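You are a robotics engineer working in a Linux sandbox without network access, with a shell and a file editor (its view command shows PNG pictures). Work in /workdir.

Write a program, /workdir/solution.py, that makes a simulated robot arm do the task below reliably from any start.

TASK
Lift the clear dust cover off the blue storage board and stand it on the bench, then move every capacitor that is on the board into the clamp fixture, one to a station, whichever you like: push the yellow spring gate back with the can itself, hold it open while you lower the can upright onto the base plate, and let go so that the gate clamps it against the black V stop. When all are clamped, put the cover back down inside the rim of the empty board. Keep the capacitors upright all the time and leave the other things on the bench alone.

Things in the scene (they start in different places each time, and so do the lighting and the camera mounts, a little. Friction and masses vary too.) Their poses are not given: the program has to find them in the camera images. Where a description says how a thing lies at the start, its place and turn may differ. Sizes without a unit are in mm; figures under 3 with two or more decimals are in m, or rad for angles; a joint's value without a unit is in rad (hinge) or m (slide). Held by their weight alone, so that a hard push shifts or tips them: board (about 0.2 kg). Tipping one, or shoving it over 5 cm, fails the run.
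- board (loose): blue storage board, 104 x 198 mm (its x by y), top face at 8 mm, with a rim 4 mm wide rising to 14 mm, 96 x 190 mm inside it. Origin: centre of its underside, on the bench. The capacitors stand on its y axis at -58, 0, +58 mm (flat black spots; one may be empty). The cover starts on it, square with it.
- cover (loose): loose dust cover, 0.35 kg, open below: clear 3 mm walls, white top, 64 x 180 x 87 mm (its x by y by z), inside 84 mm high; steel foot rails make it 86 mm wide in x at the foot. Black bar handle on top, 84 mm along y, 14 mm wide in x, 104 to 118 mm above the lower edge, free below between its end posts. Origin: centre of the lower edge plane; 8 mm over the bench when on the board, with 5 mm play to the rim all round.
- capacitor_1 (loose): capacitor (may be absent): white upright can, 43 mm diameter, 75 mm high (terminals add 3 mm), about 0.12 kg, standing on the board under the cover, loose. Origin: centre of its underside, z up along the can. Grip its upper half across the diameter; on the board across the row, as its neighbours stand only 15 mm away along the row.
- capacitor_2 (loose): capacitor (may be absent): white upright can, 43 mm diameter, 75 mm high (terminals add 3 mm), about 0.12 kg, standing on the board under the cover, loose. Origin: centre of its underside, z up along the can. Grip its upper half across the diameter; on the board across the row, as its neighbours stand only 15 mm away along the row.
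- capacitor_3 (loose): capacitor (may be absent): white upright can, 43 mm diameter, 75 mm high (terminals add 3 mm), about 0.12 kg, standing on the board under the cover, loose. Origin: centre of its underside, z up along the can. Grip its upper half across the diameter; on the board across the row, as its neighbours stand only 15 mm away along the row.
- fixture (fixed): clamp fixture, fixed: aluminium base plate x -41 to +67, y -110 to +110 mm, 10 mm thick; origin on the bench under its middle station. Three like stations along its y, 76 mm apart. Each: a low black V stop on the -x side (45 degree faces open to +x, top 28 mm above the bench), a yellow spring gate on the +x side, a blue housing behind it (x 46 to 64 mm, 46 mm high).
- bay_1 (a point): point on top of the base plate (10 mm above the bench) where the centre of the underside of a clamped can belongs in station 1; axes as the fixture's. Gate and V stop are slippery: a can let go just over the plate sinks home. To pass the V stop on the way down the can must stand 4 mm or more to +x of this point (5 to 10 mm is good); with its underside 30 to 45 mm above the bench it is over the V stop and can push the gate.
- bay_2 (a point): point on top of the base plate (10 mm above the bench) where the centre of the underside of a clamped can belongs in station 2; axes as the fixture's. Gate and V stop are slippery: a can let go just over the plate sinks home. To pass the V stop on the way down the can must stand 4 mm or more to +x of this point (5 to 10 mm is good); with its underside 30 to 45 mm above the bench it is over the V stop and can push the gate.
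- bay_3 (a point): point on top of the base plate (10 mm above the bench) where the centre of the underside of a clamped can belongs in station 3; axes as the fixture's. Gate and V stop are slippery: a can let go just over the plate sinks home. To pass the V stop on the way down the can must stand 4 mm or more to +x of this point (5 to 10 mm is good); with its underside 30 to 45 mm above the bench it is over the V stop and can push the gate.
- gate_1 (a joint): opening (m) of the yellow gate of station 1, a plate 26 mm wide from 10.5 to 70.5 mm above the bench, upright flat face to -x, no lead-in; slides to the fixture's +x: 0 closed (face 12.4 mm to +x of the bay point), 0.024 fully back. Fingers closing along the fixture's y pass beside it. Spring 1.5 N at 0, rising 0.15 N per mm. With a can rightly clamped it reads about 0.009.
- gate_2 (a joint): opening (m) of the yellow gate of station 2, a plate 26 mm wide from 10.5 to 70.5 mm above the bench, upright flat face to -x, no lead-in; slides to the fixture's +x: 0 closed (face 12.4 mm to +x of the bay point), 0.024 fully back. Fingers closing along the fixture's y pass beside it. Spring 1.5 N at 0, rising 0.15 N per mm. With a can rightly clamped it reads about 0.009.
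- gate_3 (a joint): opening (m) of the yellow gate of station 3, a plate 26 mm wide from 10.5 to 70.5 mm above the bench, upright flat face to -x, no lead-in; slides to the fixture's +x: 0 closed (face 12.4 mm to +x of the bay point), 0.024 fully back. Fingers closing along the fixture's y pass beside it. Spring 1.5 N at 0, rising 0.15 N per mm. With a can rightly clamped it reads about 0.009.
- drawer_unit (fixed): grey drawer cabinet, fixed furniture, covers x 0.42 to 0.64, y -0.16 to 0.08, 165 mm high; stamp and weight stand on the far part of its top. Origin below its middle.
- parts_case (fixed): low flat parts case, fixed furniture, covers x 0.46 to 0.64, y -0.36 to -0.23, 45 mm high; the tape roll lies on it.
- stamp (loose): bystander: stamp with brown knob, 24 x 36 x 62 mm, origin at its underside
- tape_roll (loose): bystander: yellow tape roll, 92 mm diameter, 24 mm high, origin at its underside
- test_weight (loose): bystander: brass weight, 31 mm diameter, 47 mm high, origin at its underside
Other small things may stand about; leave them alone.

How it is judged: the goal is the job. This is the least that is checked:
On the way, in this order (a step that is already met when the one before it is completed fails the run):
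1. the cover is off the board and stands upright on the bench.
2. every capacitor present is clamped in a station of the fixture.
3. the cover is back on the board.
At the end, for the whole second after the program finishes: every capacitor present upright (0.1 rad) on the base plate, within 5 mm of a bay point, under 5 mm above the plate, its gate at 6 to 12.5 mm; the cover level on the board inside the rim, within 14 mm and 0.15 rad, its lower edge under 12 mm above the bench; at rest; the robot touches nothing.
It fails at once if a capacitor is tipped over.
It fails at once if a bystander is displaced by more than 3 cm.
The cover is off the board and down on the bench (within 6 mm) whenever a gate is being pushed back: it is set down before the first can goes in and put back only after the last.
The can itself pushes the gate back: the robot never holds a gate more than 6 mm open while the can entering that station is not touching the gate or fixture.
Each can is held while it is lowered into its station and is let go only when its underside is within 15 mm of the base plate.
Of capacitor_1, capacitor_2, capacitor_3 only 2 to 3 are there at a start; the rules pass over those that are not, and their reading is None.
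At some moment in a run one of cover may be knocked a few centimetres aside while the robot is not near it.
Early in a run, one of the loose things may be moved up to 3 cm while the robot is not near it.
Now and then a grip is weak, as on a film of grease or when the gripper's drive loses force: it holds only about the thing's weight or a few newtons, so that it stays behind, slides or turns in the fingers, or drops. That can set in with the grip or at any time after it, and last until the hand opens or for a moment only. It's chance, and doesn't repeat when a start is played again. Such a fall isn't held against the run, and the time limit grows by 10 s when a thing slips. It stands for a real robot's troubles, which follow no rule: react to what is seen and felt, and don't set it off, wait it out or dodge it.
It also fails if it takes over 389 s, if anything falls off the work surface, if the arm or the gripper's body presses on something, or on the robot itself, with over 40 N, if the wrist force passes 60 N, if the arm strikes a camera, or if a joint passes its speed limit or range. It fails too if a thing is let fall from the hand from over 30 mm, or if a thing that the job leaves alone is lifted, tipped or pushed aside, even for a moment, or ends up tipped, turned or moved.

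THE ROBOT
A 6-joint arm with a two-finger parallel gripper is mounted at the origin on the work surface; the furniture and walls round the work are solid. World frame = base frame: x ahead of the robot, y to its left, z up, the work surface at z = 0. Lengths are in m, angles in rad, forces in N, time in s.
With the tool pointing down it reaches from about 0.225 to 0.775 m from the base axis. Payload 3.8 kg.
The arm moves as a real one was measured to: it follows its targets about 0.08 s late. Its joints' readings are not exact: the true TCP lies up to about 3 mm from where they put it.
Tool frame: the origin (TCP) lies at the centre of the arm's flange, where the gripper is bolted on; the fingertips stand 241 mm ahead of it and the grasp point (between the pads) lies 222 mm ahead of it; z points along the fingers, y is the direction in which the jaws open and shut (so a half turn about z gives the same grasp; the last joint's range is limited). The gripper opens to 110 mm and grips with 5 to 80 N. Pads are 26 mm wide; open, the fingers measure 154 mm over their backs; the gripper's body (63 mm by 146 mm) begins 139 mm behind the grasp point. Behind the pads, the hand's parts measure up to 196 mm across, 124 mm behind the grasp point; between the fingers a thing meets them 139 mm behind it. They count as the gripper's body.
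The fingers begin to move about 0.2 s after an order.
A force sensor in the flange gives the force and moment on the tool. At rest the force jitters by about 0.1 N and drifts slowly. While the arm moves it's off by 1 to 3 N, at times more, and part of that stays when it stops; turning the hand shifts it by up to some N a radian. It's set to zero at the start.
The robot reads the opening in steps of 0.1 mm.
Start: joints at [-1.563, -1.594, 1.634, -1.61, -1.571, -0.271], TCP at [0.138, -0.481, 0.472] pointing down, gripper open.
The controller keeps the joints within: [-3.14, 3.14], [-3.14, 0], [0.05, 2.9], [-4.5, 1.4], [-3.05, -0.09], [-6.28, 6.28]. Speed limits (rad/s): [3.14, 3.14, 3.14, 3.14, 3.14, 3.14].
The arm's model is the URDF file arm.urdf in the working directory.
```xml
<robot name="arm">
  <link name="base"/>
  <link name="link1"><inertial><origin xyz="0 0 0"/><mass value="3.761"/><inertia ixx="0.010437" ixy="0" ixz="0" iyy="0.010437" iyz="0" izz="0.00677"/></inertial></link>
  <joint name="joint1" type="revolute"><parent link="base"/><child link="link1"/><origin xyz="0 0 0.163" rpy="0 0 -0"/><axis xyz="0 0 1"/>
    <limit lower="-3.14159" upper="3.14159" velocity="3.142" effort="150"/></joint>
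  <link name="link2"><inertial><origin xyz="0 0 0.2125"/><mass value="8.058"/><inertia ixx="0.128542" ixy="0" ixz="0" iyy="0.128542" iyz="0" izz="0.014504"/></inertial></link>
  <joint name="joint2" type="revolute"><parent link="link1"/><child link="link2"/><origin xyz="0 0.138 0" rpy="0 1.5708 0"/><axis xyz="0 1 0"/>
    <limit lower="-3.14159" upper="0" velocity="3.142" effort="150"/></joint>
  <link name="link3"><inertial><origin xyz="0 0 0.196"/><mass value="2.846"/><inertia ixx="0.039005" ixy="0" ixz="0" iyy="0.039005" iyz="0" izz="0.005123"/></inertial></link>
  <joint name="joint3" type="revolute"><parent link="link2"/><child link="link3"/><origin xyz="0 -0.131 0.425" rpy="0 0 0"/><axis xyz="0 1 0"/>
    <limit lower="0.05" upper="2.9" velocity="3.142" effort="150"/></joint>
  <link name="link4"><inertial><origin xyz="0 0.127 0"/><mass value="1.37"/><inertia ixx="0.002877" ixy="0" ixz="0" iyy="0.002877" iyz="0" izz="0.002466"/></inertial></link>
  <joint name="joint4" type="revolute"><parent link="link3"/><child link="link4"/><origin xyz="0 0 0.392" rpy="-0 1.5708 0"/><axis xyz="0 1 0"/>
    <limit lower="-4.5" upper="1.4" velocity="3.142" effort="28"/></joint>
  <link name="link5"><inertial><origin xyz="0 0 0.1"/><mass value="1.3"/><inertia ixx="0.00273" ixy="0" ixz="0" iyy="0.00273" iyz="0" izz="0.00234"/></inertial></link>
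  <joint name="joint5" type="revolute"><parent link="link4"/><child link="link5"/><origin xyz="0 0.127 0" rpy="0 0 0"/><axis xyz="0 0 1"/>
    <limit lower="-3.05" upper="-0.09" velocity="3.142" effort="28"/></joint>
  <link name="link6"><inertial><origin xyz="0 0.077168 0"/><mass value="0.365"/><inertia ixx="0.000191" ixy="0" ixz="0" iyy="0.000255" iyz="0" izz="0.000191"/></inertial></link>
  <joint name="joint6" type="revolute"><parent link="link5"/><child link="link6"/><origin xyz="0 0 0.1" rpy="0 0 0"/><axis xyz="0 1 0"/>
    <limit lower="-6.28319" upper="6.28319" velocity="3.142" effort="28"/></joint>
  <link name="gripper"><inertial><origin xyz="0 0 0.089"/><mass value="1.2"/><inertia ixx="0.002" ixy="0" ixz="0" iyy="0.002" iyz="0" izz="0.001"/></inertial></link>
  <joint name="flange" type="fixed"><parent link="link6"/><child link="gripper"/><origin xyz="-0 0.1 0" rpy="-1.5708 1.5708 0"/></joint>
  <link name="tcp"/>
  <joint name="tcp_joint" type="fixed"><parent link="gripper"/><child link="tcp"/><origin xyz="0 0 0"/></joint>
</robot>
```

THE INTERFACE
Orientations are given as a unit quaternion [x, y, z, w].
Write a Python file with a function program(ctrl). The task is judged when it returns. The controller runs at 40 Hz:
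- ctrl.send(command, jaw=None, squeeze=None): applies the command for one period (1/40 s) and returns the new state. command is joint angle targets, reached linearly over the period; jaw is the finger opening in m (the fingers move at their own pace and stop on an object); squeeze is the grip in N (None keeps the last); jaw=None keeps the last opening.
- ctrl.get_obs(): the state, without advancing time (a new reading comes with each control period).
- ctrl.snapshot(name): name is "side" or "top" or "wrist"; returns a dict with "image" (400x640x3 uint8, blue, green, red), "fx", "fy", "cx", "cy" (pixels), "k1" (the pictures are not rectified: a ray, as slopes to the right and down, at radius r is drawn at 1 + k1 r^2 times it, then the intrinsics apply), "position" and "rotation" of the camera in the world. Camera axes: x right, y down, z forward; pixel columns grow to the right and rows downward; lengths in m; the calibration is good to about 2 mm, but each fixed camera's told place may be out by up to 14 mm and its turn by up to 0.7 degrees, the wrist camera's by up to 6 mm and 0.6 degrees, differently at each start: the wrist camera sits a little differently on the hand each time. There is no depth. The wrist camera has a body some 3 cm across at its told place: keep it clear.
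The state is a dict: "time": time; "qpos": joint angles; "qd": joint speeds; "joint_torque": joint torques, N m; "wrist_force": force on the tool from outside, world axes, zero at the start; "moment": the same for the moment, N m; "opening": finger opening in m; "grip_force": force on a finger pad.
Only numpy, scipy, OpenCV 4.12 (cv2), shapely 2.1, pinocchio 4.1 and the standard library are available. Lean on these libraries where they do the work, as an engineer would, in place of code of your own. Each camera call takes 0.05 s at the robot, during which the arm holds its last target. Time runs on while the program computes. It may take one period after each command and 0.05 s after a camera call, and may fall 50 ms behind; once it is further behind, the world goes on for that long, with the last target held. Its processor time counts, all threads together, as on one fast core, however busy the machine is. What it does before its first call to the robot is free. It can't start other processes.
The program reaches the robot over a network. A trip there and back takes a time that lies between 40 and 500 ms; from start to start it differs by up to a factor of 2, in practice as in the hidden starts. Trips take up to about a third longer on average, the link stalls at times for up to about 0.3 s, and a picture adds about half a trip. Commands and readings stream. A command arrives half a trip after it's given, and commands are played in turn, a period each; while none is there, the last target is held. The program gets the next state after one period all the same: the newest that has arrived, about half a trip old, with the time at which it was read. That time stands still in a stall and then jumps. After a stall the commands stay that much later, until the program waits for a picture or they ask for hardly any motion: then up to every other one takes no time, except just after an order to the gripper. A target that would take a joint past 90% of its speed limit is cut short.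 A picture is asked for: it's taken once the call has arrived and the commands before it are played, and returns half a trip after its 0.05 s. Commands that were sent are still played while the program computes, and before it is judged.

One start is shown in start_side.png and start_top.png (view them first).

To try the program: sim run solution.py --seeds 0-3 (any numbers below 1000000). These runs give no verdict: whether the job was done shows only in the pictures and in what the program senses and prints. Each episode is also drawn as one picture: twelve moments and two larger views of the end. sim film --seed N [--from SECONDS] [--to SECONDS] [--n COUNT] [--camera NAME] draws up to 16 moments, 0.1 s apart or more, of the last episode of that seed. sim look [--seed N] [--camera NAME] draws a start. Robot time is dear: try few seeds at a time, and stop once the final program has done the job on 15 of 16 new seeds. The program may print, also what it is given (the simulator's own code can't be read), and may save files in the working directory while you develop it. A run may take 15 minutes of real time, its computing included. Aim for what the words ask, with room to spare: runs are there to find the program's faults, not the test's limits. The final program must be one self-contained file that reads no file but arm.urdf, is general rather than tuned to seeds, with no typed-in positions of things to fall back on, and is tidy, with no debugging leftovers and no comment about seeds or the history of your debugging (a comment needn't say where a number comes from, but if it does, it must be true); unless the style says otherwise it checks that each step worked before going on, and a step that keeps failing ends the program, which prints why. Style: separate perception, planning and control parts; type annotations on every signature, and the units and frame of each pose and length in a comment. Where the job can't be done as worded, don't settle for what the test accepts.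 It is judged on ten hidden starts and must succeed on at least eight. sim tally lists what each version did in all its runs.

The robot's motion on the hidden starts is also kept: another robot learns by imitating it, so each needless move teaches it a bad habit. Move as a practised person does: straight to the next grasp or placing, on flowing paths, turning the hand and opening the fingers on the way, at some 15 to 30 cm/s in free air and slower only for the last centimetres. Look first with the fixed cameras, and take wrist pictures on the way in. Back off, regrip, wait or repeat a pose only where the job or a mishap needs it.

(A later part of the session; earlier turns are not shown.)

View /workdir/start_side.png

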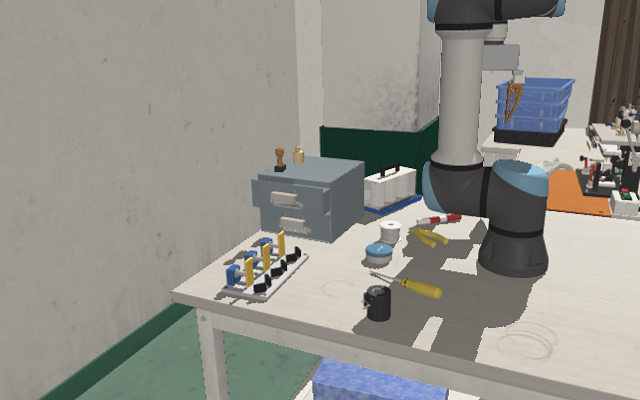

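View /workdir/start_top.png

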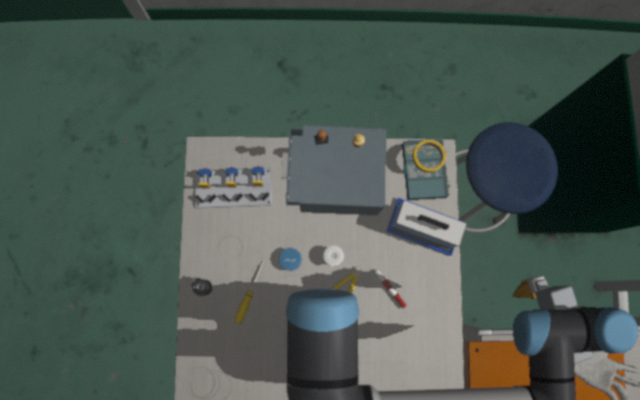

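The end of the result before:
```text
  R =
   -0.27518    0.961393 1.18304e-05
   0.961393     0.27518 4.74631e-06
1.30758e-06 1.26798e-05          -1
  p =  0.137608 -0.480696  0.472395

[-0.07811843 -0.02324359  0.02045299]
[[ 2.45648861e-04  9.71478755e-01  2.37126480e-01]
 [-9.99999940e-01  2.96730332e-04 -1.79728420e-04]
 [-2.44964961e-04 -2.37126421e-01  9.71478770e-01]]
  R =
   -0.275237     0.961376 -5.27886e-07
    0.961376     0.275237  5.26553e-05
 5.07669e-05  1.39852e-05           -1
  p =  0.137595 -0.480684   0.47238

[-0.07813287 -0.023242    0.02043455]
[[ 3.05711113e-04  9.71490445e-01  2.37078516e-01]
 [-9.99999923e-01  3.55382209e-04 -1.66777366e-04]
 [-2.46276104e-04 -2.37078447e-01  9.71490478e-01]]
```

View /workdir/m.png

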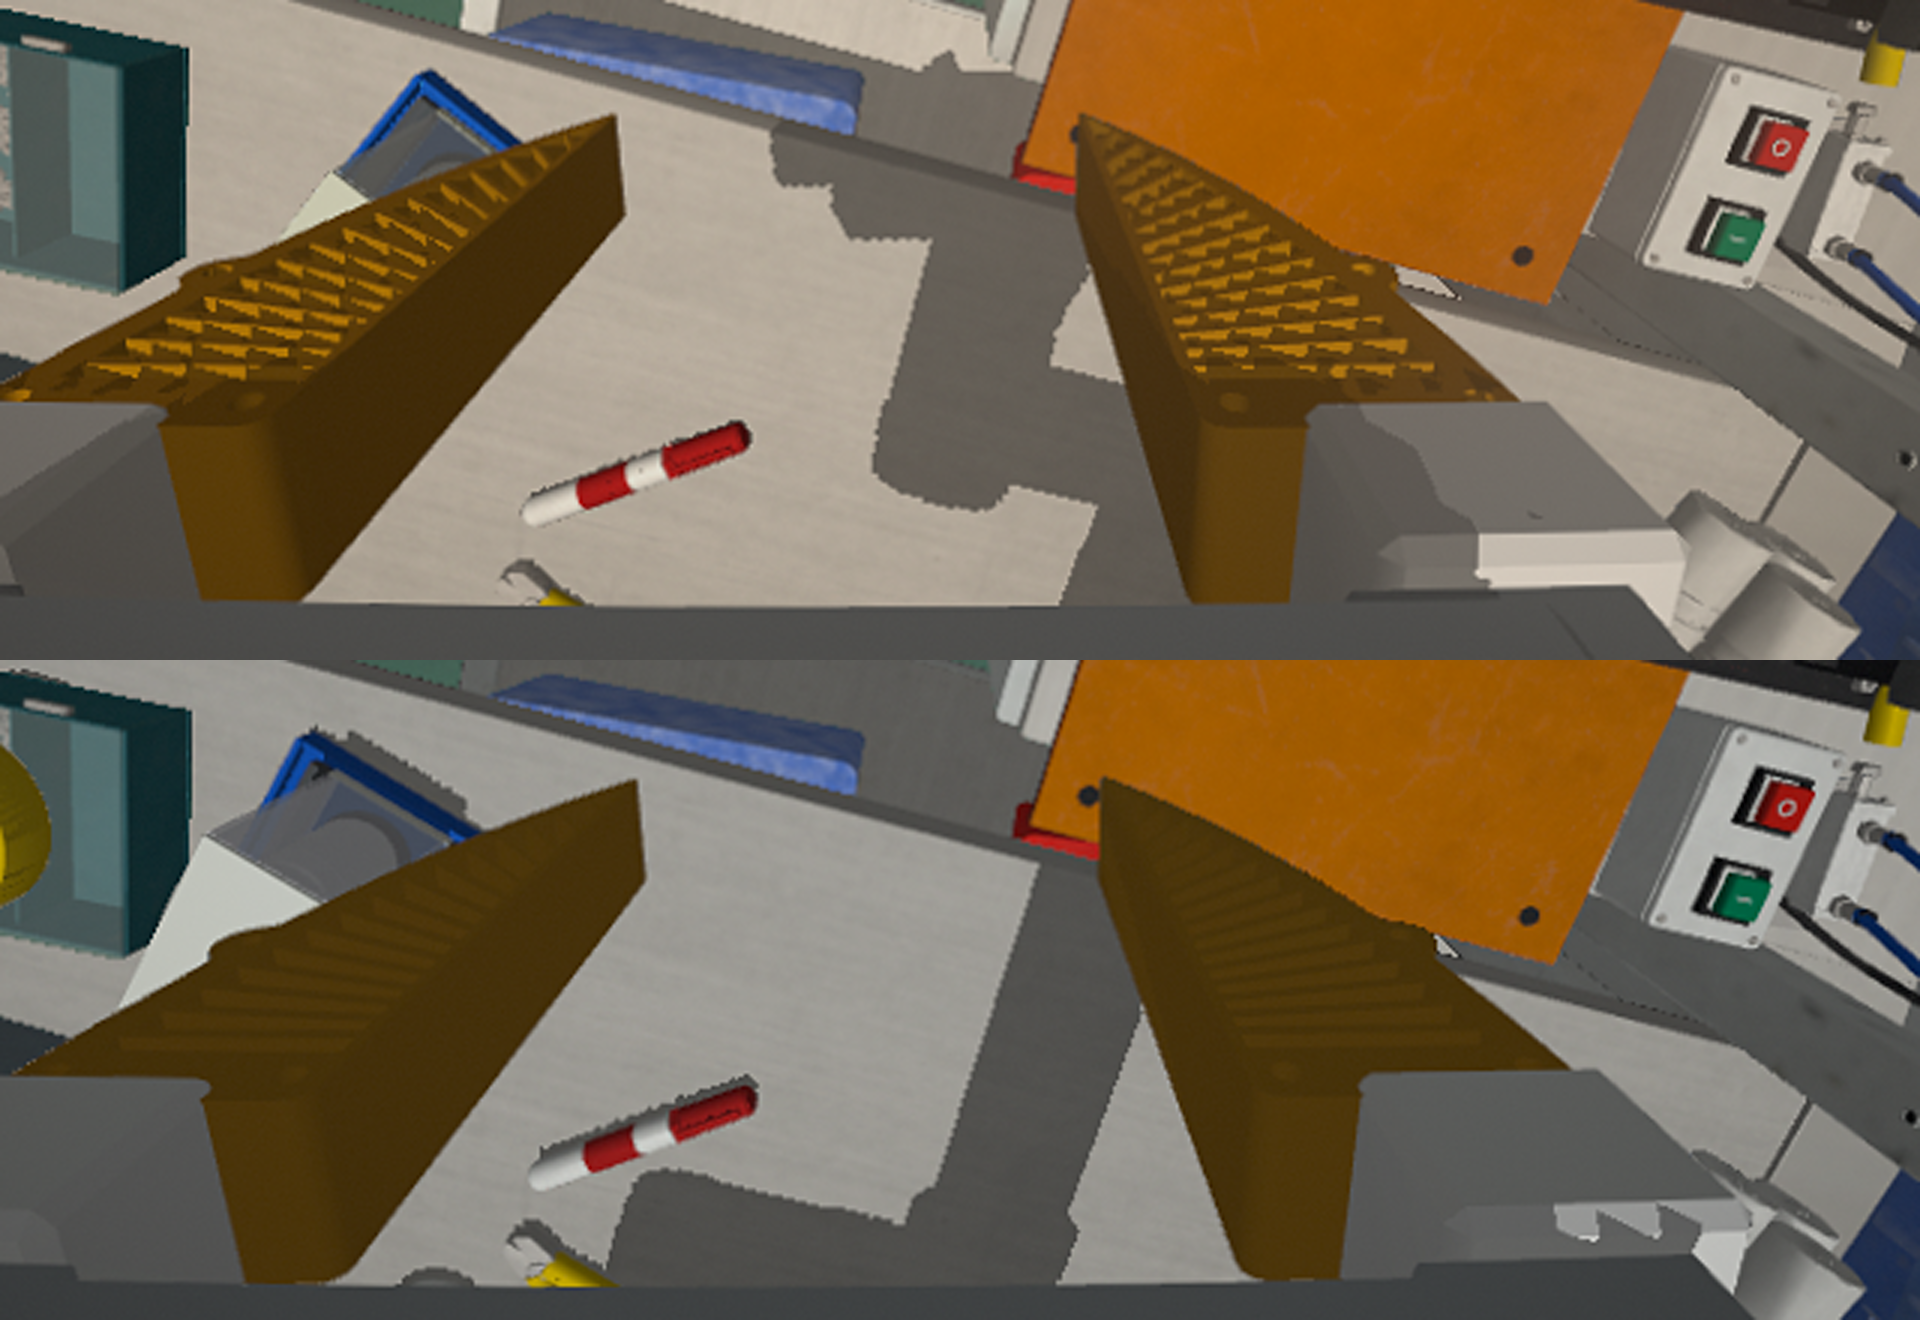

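```bash
cd /workdir; cat > base0.py <<'E'
import numpy as np, cv2, pickle, os, time, pinocchio as pin
from scipy.spatial.transform import Rotation as Rot
m=pin.buildModelFromUrdf('arm.urdf'); dat=m.createData(); fid=m.getFrameId('tcp')
def fk(q):
    pin.framesForwardKinematics(m,dat,np.array(q)); return dat.oMf[fid].homogeneous.copy()
def ik(p,q):
    R=Rot.from_euler('z',p[3]).as_matrix()@np.diag([1,-1,-1.]); t=np.array(p[:3])+[0,0,.222]
    q=q.copy()
    for i in range(20):
        T=fk(q); e=np.r_[t-T[:3,3],pin.log3(R@T[:3,:3].T)]
        if np.abs(e).max()<1e-6: break
        q+=np.linalg.solve(pin.computeFrameJacobian(m,dat,q,fid,pin.LOCAL_WORLD_ALIGNED),e)
    return q
def proj(s,P):
    R=Rot.from_quat(s['rotation']).as_matrix(); c=(np.asarray(P)-s['position'])@R
    u=c[...,:2]/c[...,2:]; u=u*(1+s['k1']*(u**2).sum(-1,keepdims=True))
    return u*[s['fx'],s['fy']]+[s['cx'],s['cy']]
def orth(s,z):
    X,Y=np.meshgrid(np.arange(.2,.66,.002),np.arange(-.45,.45,.002),indexing='ij')
    uv=proj(s,np.dstack([X,Y,X*0+z])).astype(np.float32)
    return cv2.remap(s['image'],uv[...,0],uv[...,1],cv2.INTER_LINEAR).astype(float),X,Y
def pca(P):
    c=P.mean(0); w,v=np.linalg.eigh(np.cov(P.T)); a=v[:,1]*np.sign(v[1,1]); return np.r_[c,np.arctan2(a[1],a[0])-np.pi/2]
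def coarse(s):
    im,X,Y=orth(s,.12); g=im.mean(2).astype(np.float32)
    bh=cv2.morphologyEx(g,cv2.MORPH_BLACKHAT,np.ones((13,13)))*((Y<-.17)&(X<.44)&(X>.27))
    n,l,st,_=cv2.connectedComponentsWithStats((bh>.6*bh.max()).astype(np.uint8)); k=1+st[1:,4].argmax()
    cov=pca(np.c_[X[l==k],Y[l==k]])
    im,X,Y=orth(s,.04); mk=(im[...,0]>1.6*im[...,2])&(im[...,0]>1.25*im[...,1])&(Y>.1)&(X>.45)
    f=pca(np.c_[X[mk],Y[mk]]); f[:2]-=.055*np.array([np.cos(f[2]),np.sin(f[2])])
    return cov,f
class A:
    def __init__(s,c):
        s.c=c; s.o=c.get_obs(); s.q=np.array(s.o['qpos']); T=fk(s.q); s.p=np.r_[T[:3,3]-[0,0,.222],np.arctan2(T[1,0],T[0,0])]; s.S=[]; s.log=[]
    def go(s,p,jaw=None,v=.2,sq=None):
        p=np.array(p,float); n=int(40*(.5+1.5*max(np.linalg.norm(p[:3]-s.p[:3])/v,abs(p[3]-s.p[3])/1.5)))
        for t in np.arange(1,n+1)/n:
            s.q=ik(s.p+(p-s.p)*(10*t**3-15*t**4+6*t**5),s.q); s.o=s.c.send(s.q,jaw,sq); s.log.append((s.q,s.o))
        s.p=p
    def wait(s,t,jaw=None,sq=None):
        for i in range(int(t*40)): s.o=s.c.send(s.q,jaw,sq); s.log.append((s.q,s.o))
    def snap(s,n,tag):
        x=s.c.snapshot(n); x['obs']=s.c.get_obs(); x['tag']=tag; x['cam']=n; x['p']=s.p.copy(); x['qc']=s.q.copy(); s.S.append(x); return x
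    def save(s,pre):
        k=int(s.S[0]['position'][0]*1e6); pickle.dump((s.S,s.log),open(f'd/{pre}_{k}.pkl','wb')); print('saved',k)
E
cat base0.py > cap1.py; cat >> cap1.py <<'E'
def program(ctrl):
    a=A(ctrl); top=a.snap('top','top'); a.snap('side','side'); a.snap('wrist','start')
    c,f=coarse(top); print(c,f)
    for z,jaw in ((.21,.11),(.17,.06)):
        a.go([c[0],c[1],z,c[2]+np.pi/2],jaw); a.wait(.4); a.snap('wrist','cover')
    a.go([c[0],c[1],.28,c[2]+np.pi/2],.09); a.wait(.3); a.snap('wrist','cover')
    a.go([.4,.15,.28,f[2]+np.pi],.11)
    for yaw,z,jaw,dx in ((np.pi,.16,.11,0),(np.pi,.13,.043,-.02),(np.pi/2,.2,.08,0),(0,.16,.06,0),(0,.26,.02,0)):
        a.go([f[0]+dx,f[1],z,f[2]+yaw],jaw); a.wait(.5); a.snap('wrist','fix')
    a.save('c1')
E
python3 -c "
from base0 import *
for k in (0,1): print(coarse(pickle.load(open(f'd/s0_{k}.pkl','rb'))['top']))"; sim run cap1.py --seeds 0-2
```

```text
(array([ 0.3393931 , -0.24892414, -0.43579417]), array([0.50860943, 0.31790815, 0.2696108 ]))
(array([ 0.39436863, -0.2547451 , -0.32019789]), array([ 0.55250916,  0.22392328, -0.17165963]))
seed 0: ran (29.87 s)
  peaks (forces smoothed over 0.04 s; joint_speed as a share of its limit): {'wrist_N': 2.06, 'joint_speed': 0.45}
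  printed:
    [ 0.39436863 -0.2547451  -0.32019789] [ 0.55250916  0.22392328 -0.17165963]
    saved 241716
seed 1: ran (26.63 s)
  peaks (forces smoothed over 0.04 s; joint_speed as a share of its limit): {'wrist_N': 0.73, 'joint_speed': 0.45}
  printed:
    [ 0.3393931  -0.24892414 -0.43579417] [0.50860943 0.31790815 0.2696108 ]
    saved 231598
seed 2: ran (27.45 s)
  peaks (forces smoothed over 0.04 s; joint_speed as a share of its limit): {'wrist_N': 1.04, 'joint_speed': 0.45}
  printed:
    [ 0.3975144  -0.27190947 -0.4268657 ] [0.53191053 0.29268089 0.27139824]
    saved 224883
seed 0 drawn, picture: /workdir/pics/film_5_0.png
seed 1 drawn, picture: /workdir/pics/film_5_1.png
seed 2 drawn, picture: /workdir/pics/film_5_2.png
3 run
```

```bash
cd /workdir; python3 -c "
from base0 import *
S,L=pickle.load(open('d/c1_241716.pkl','rb'))
I=[s['image'] for s in S[2:]]
cv2.imwrite('m.png',np.vstack([np.hstack(I[i:i+3]) for i in (0,3,6)]))
S2,L=pickle.load(open('d/c1_224883.pkl','rb'))
cv2.imwrite('m2.png',np.vstack([cv2.resize(S2[i]['image'][60:340],None,fx=3,fy=3,interpolation=cv2.INTER_CUBIC) for i in (3,6)]))
for s in S[2:]:
    print(s['tag'],(s['obs']['qpos']-s['qc']).round(5),s['obs']['opening'],s['obs']['wrist_force'].round(2), (fk(s['obs']['qpos'])[:3,3]-fk(s['qc'])[:3,3]).round(4))
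"
```

View /workdir/m.png

View /workdir/m2.png

```text
start [ 4.e-05  1.e-05 -5.e-05  0.e+00 -4.e-05  1.e-04] 0.11046 [ 0.11 -0.2  -0.12] [ 0. -0.  0.]
cover [ 1.e-05  1.e-05  1.e-05  1.e-05  6.e-05 -2.e-05] 0.11004 [ 1.96 -1.02 -0.27] [ 0.  0. -0.]
cover [-2.e-05 -0.e+00  1.e-05  0.e+00 -4.e-05 -4.e-05] 0.059955 [ 2.71 -1.03  0.27] [-0. -0. -0.]
cover [ 2.e-05 -1.e-05  3.e-05 -4.e-05 -0.e+00  3.e-05] 0.08998500000000001 [ 2.31 -1.37 -0.27] [ 0.  0. -0.]
fix [ 3.e-05  4.e-05 -2.e-05  0.e+00 -4.e-05 -1.e-05] 0.11004 [-4.66 -1.85 -0.05] [ 0.  0. -0.]
fix [ 1.e-05 -1.e-05 -0.e+00 -2.e-05  2.e-05 -4.e-05] 0.043050000000000005 [-4.51 -1.61  0.2 ] [-0.  0.  0.]
fix [-5.e-05  1.e-05  4.e-05  0.e+00  1.e-05  4.e-05] 0.08001 [ 1.76 -0.59 -0.52] [ 0. -0. -0.]
fix [-3.e-05  2.e-05  3.e-05 -1.e-05  3.e-05 -2.e-05] 0.059955 [ 2.65 -7.15  0.32] [ 0. -0. -0.]
fix [-2.e-05 -3.e-05  3.e-05  1.e-05  2.e-05 -0.e+00] 0.019950000000000002 [ 2.52 -7.45 -0.49] [-0. -0. -0.]
```

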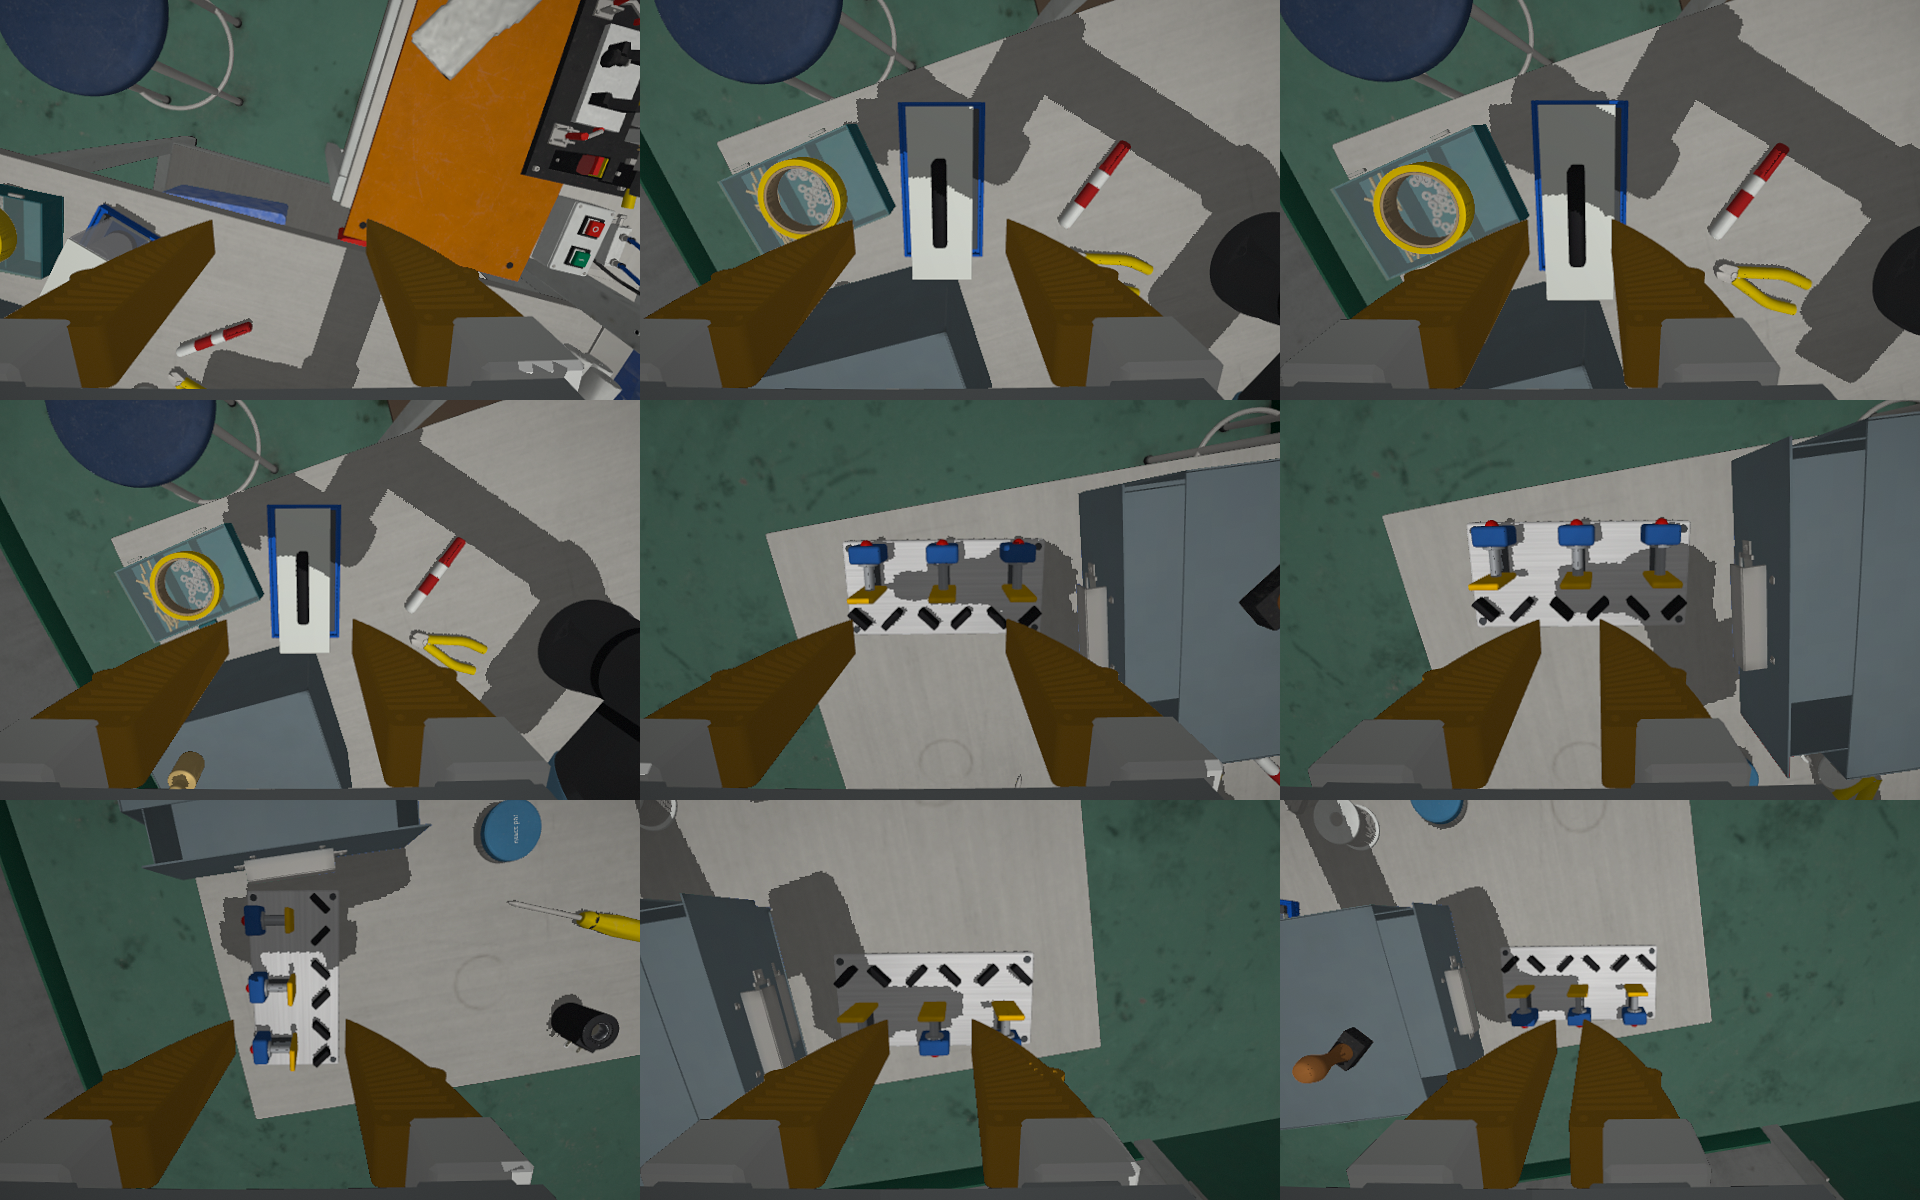

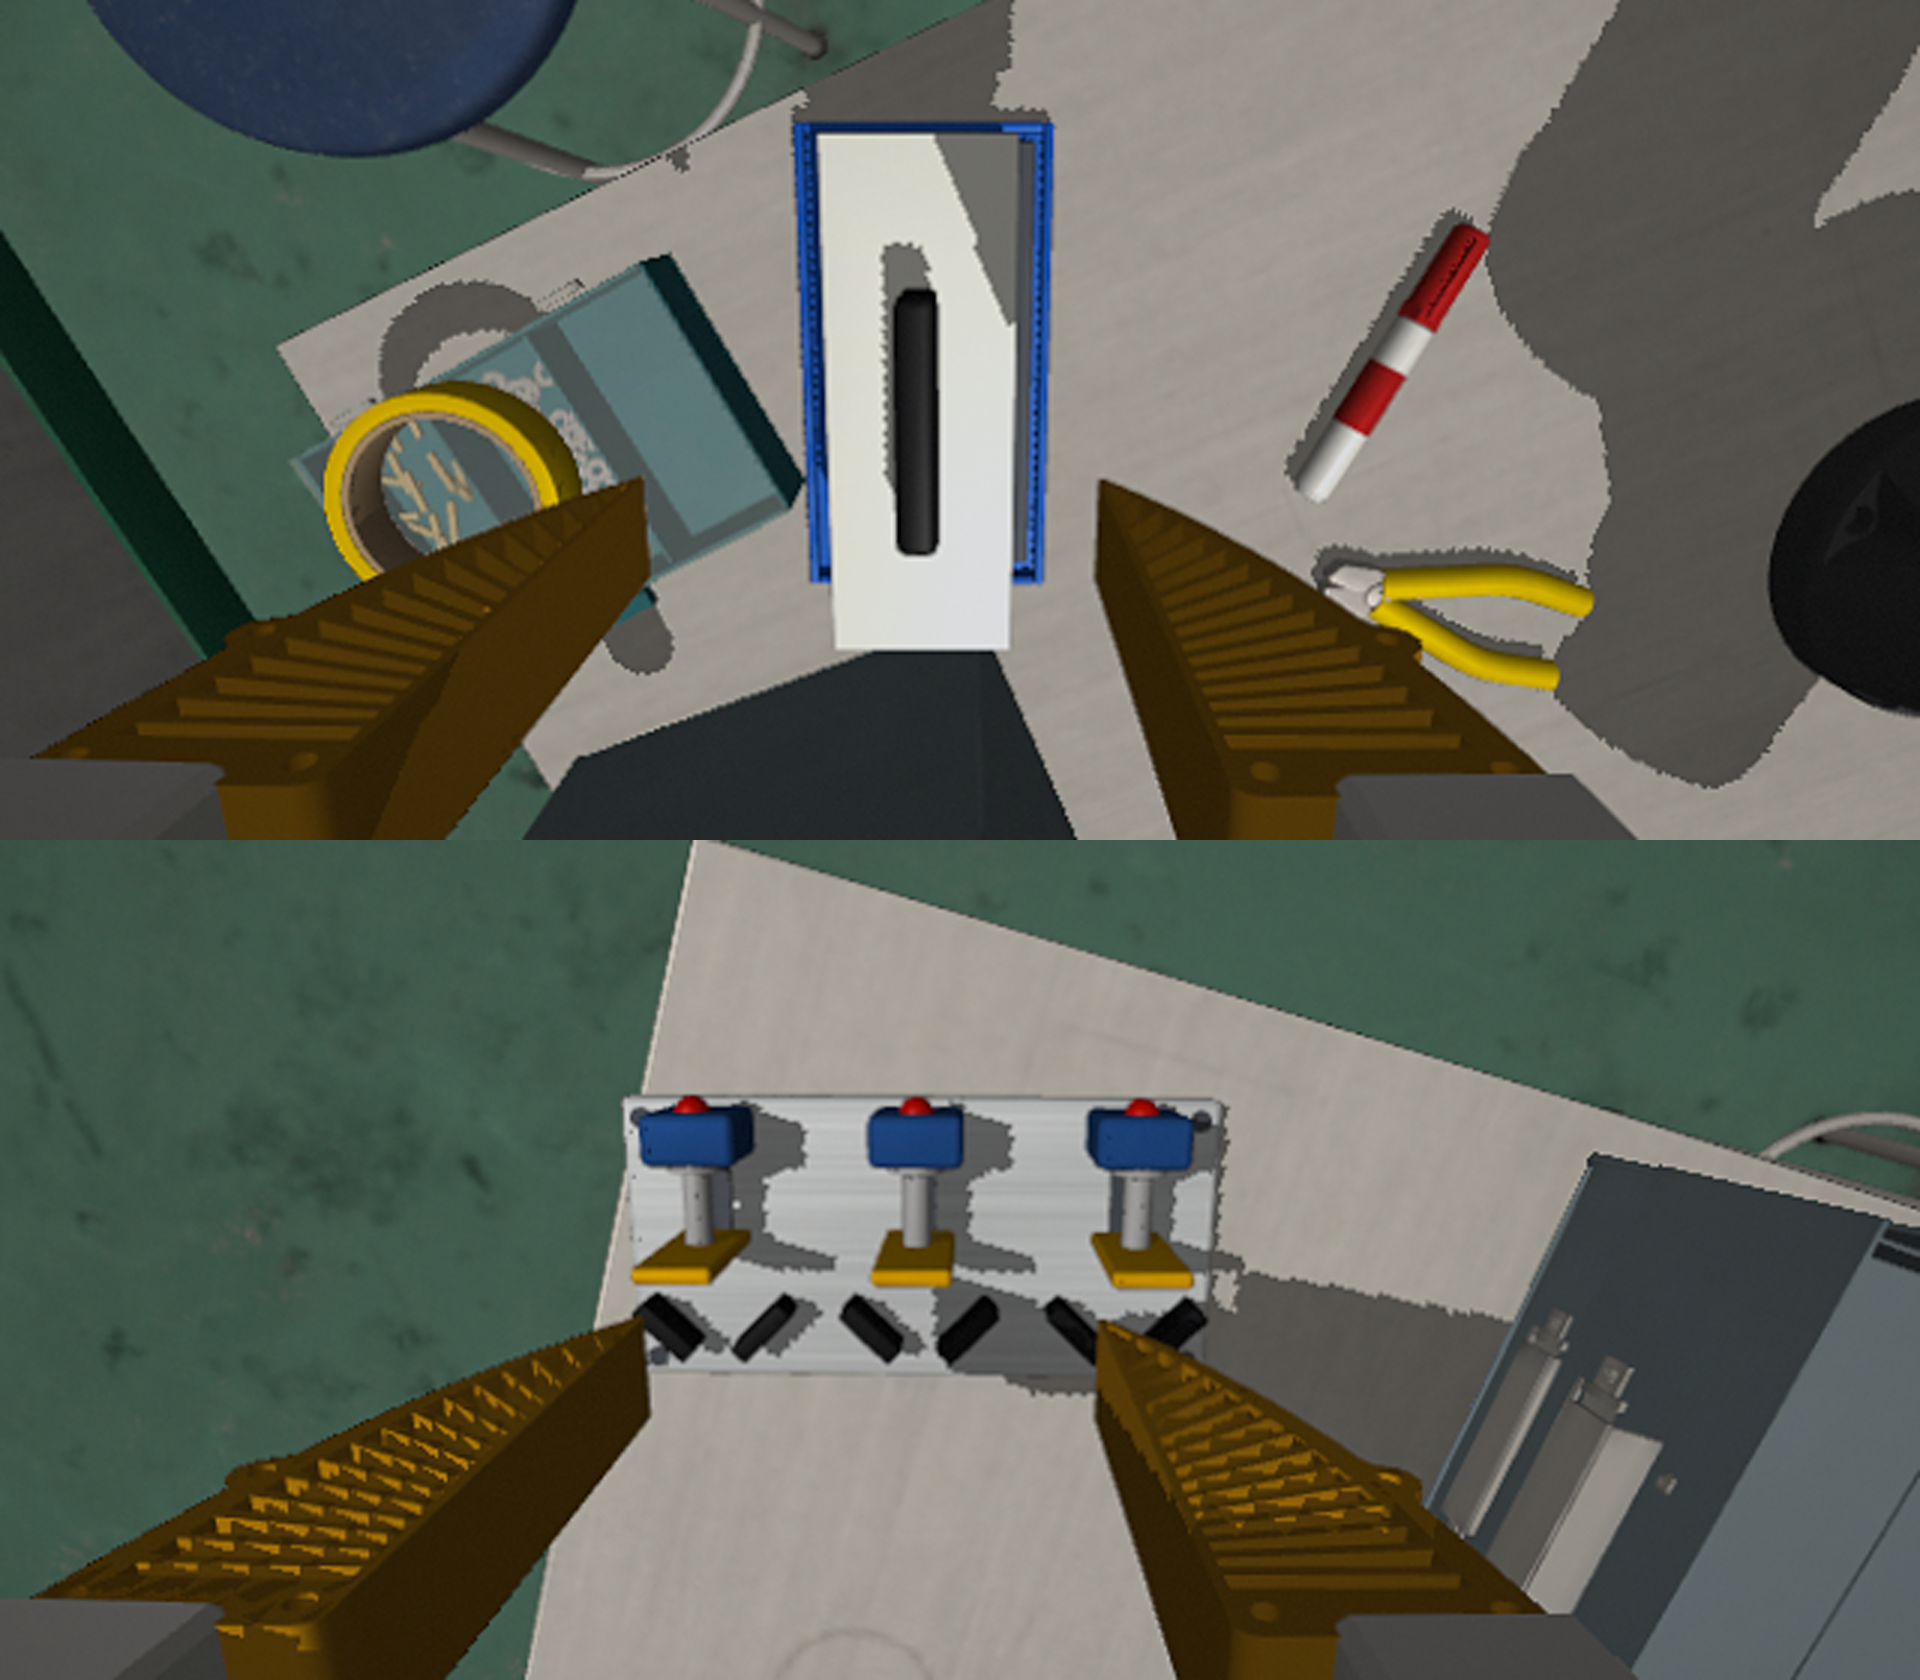

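```bash
cd /workdir; python3 -c "
from base0 import *
S,L=pickle.load(open('d/c1_231598.pkl','rb'))
z=lambda i,r,c:cv2.resize(S[i]['image'][r:r+130,c:c+270],None,fx=7,fy=7,interpolation=cv2.INTER_CUBIC)
cv2.imwrite('m.png',np.vstack([z(7,110,170),z(9,130,160)]))
cv2.imwrite('m2.png',cv2.resize(S[4]['image'][80:320,200:400],None,fx=5,fy=5,interpolation=cv2.INTER_CUBIC))
"
```

View /workdir/m.png

View /workdir/m2.png

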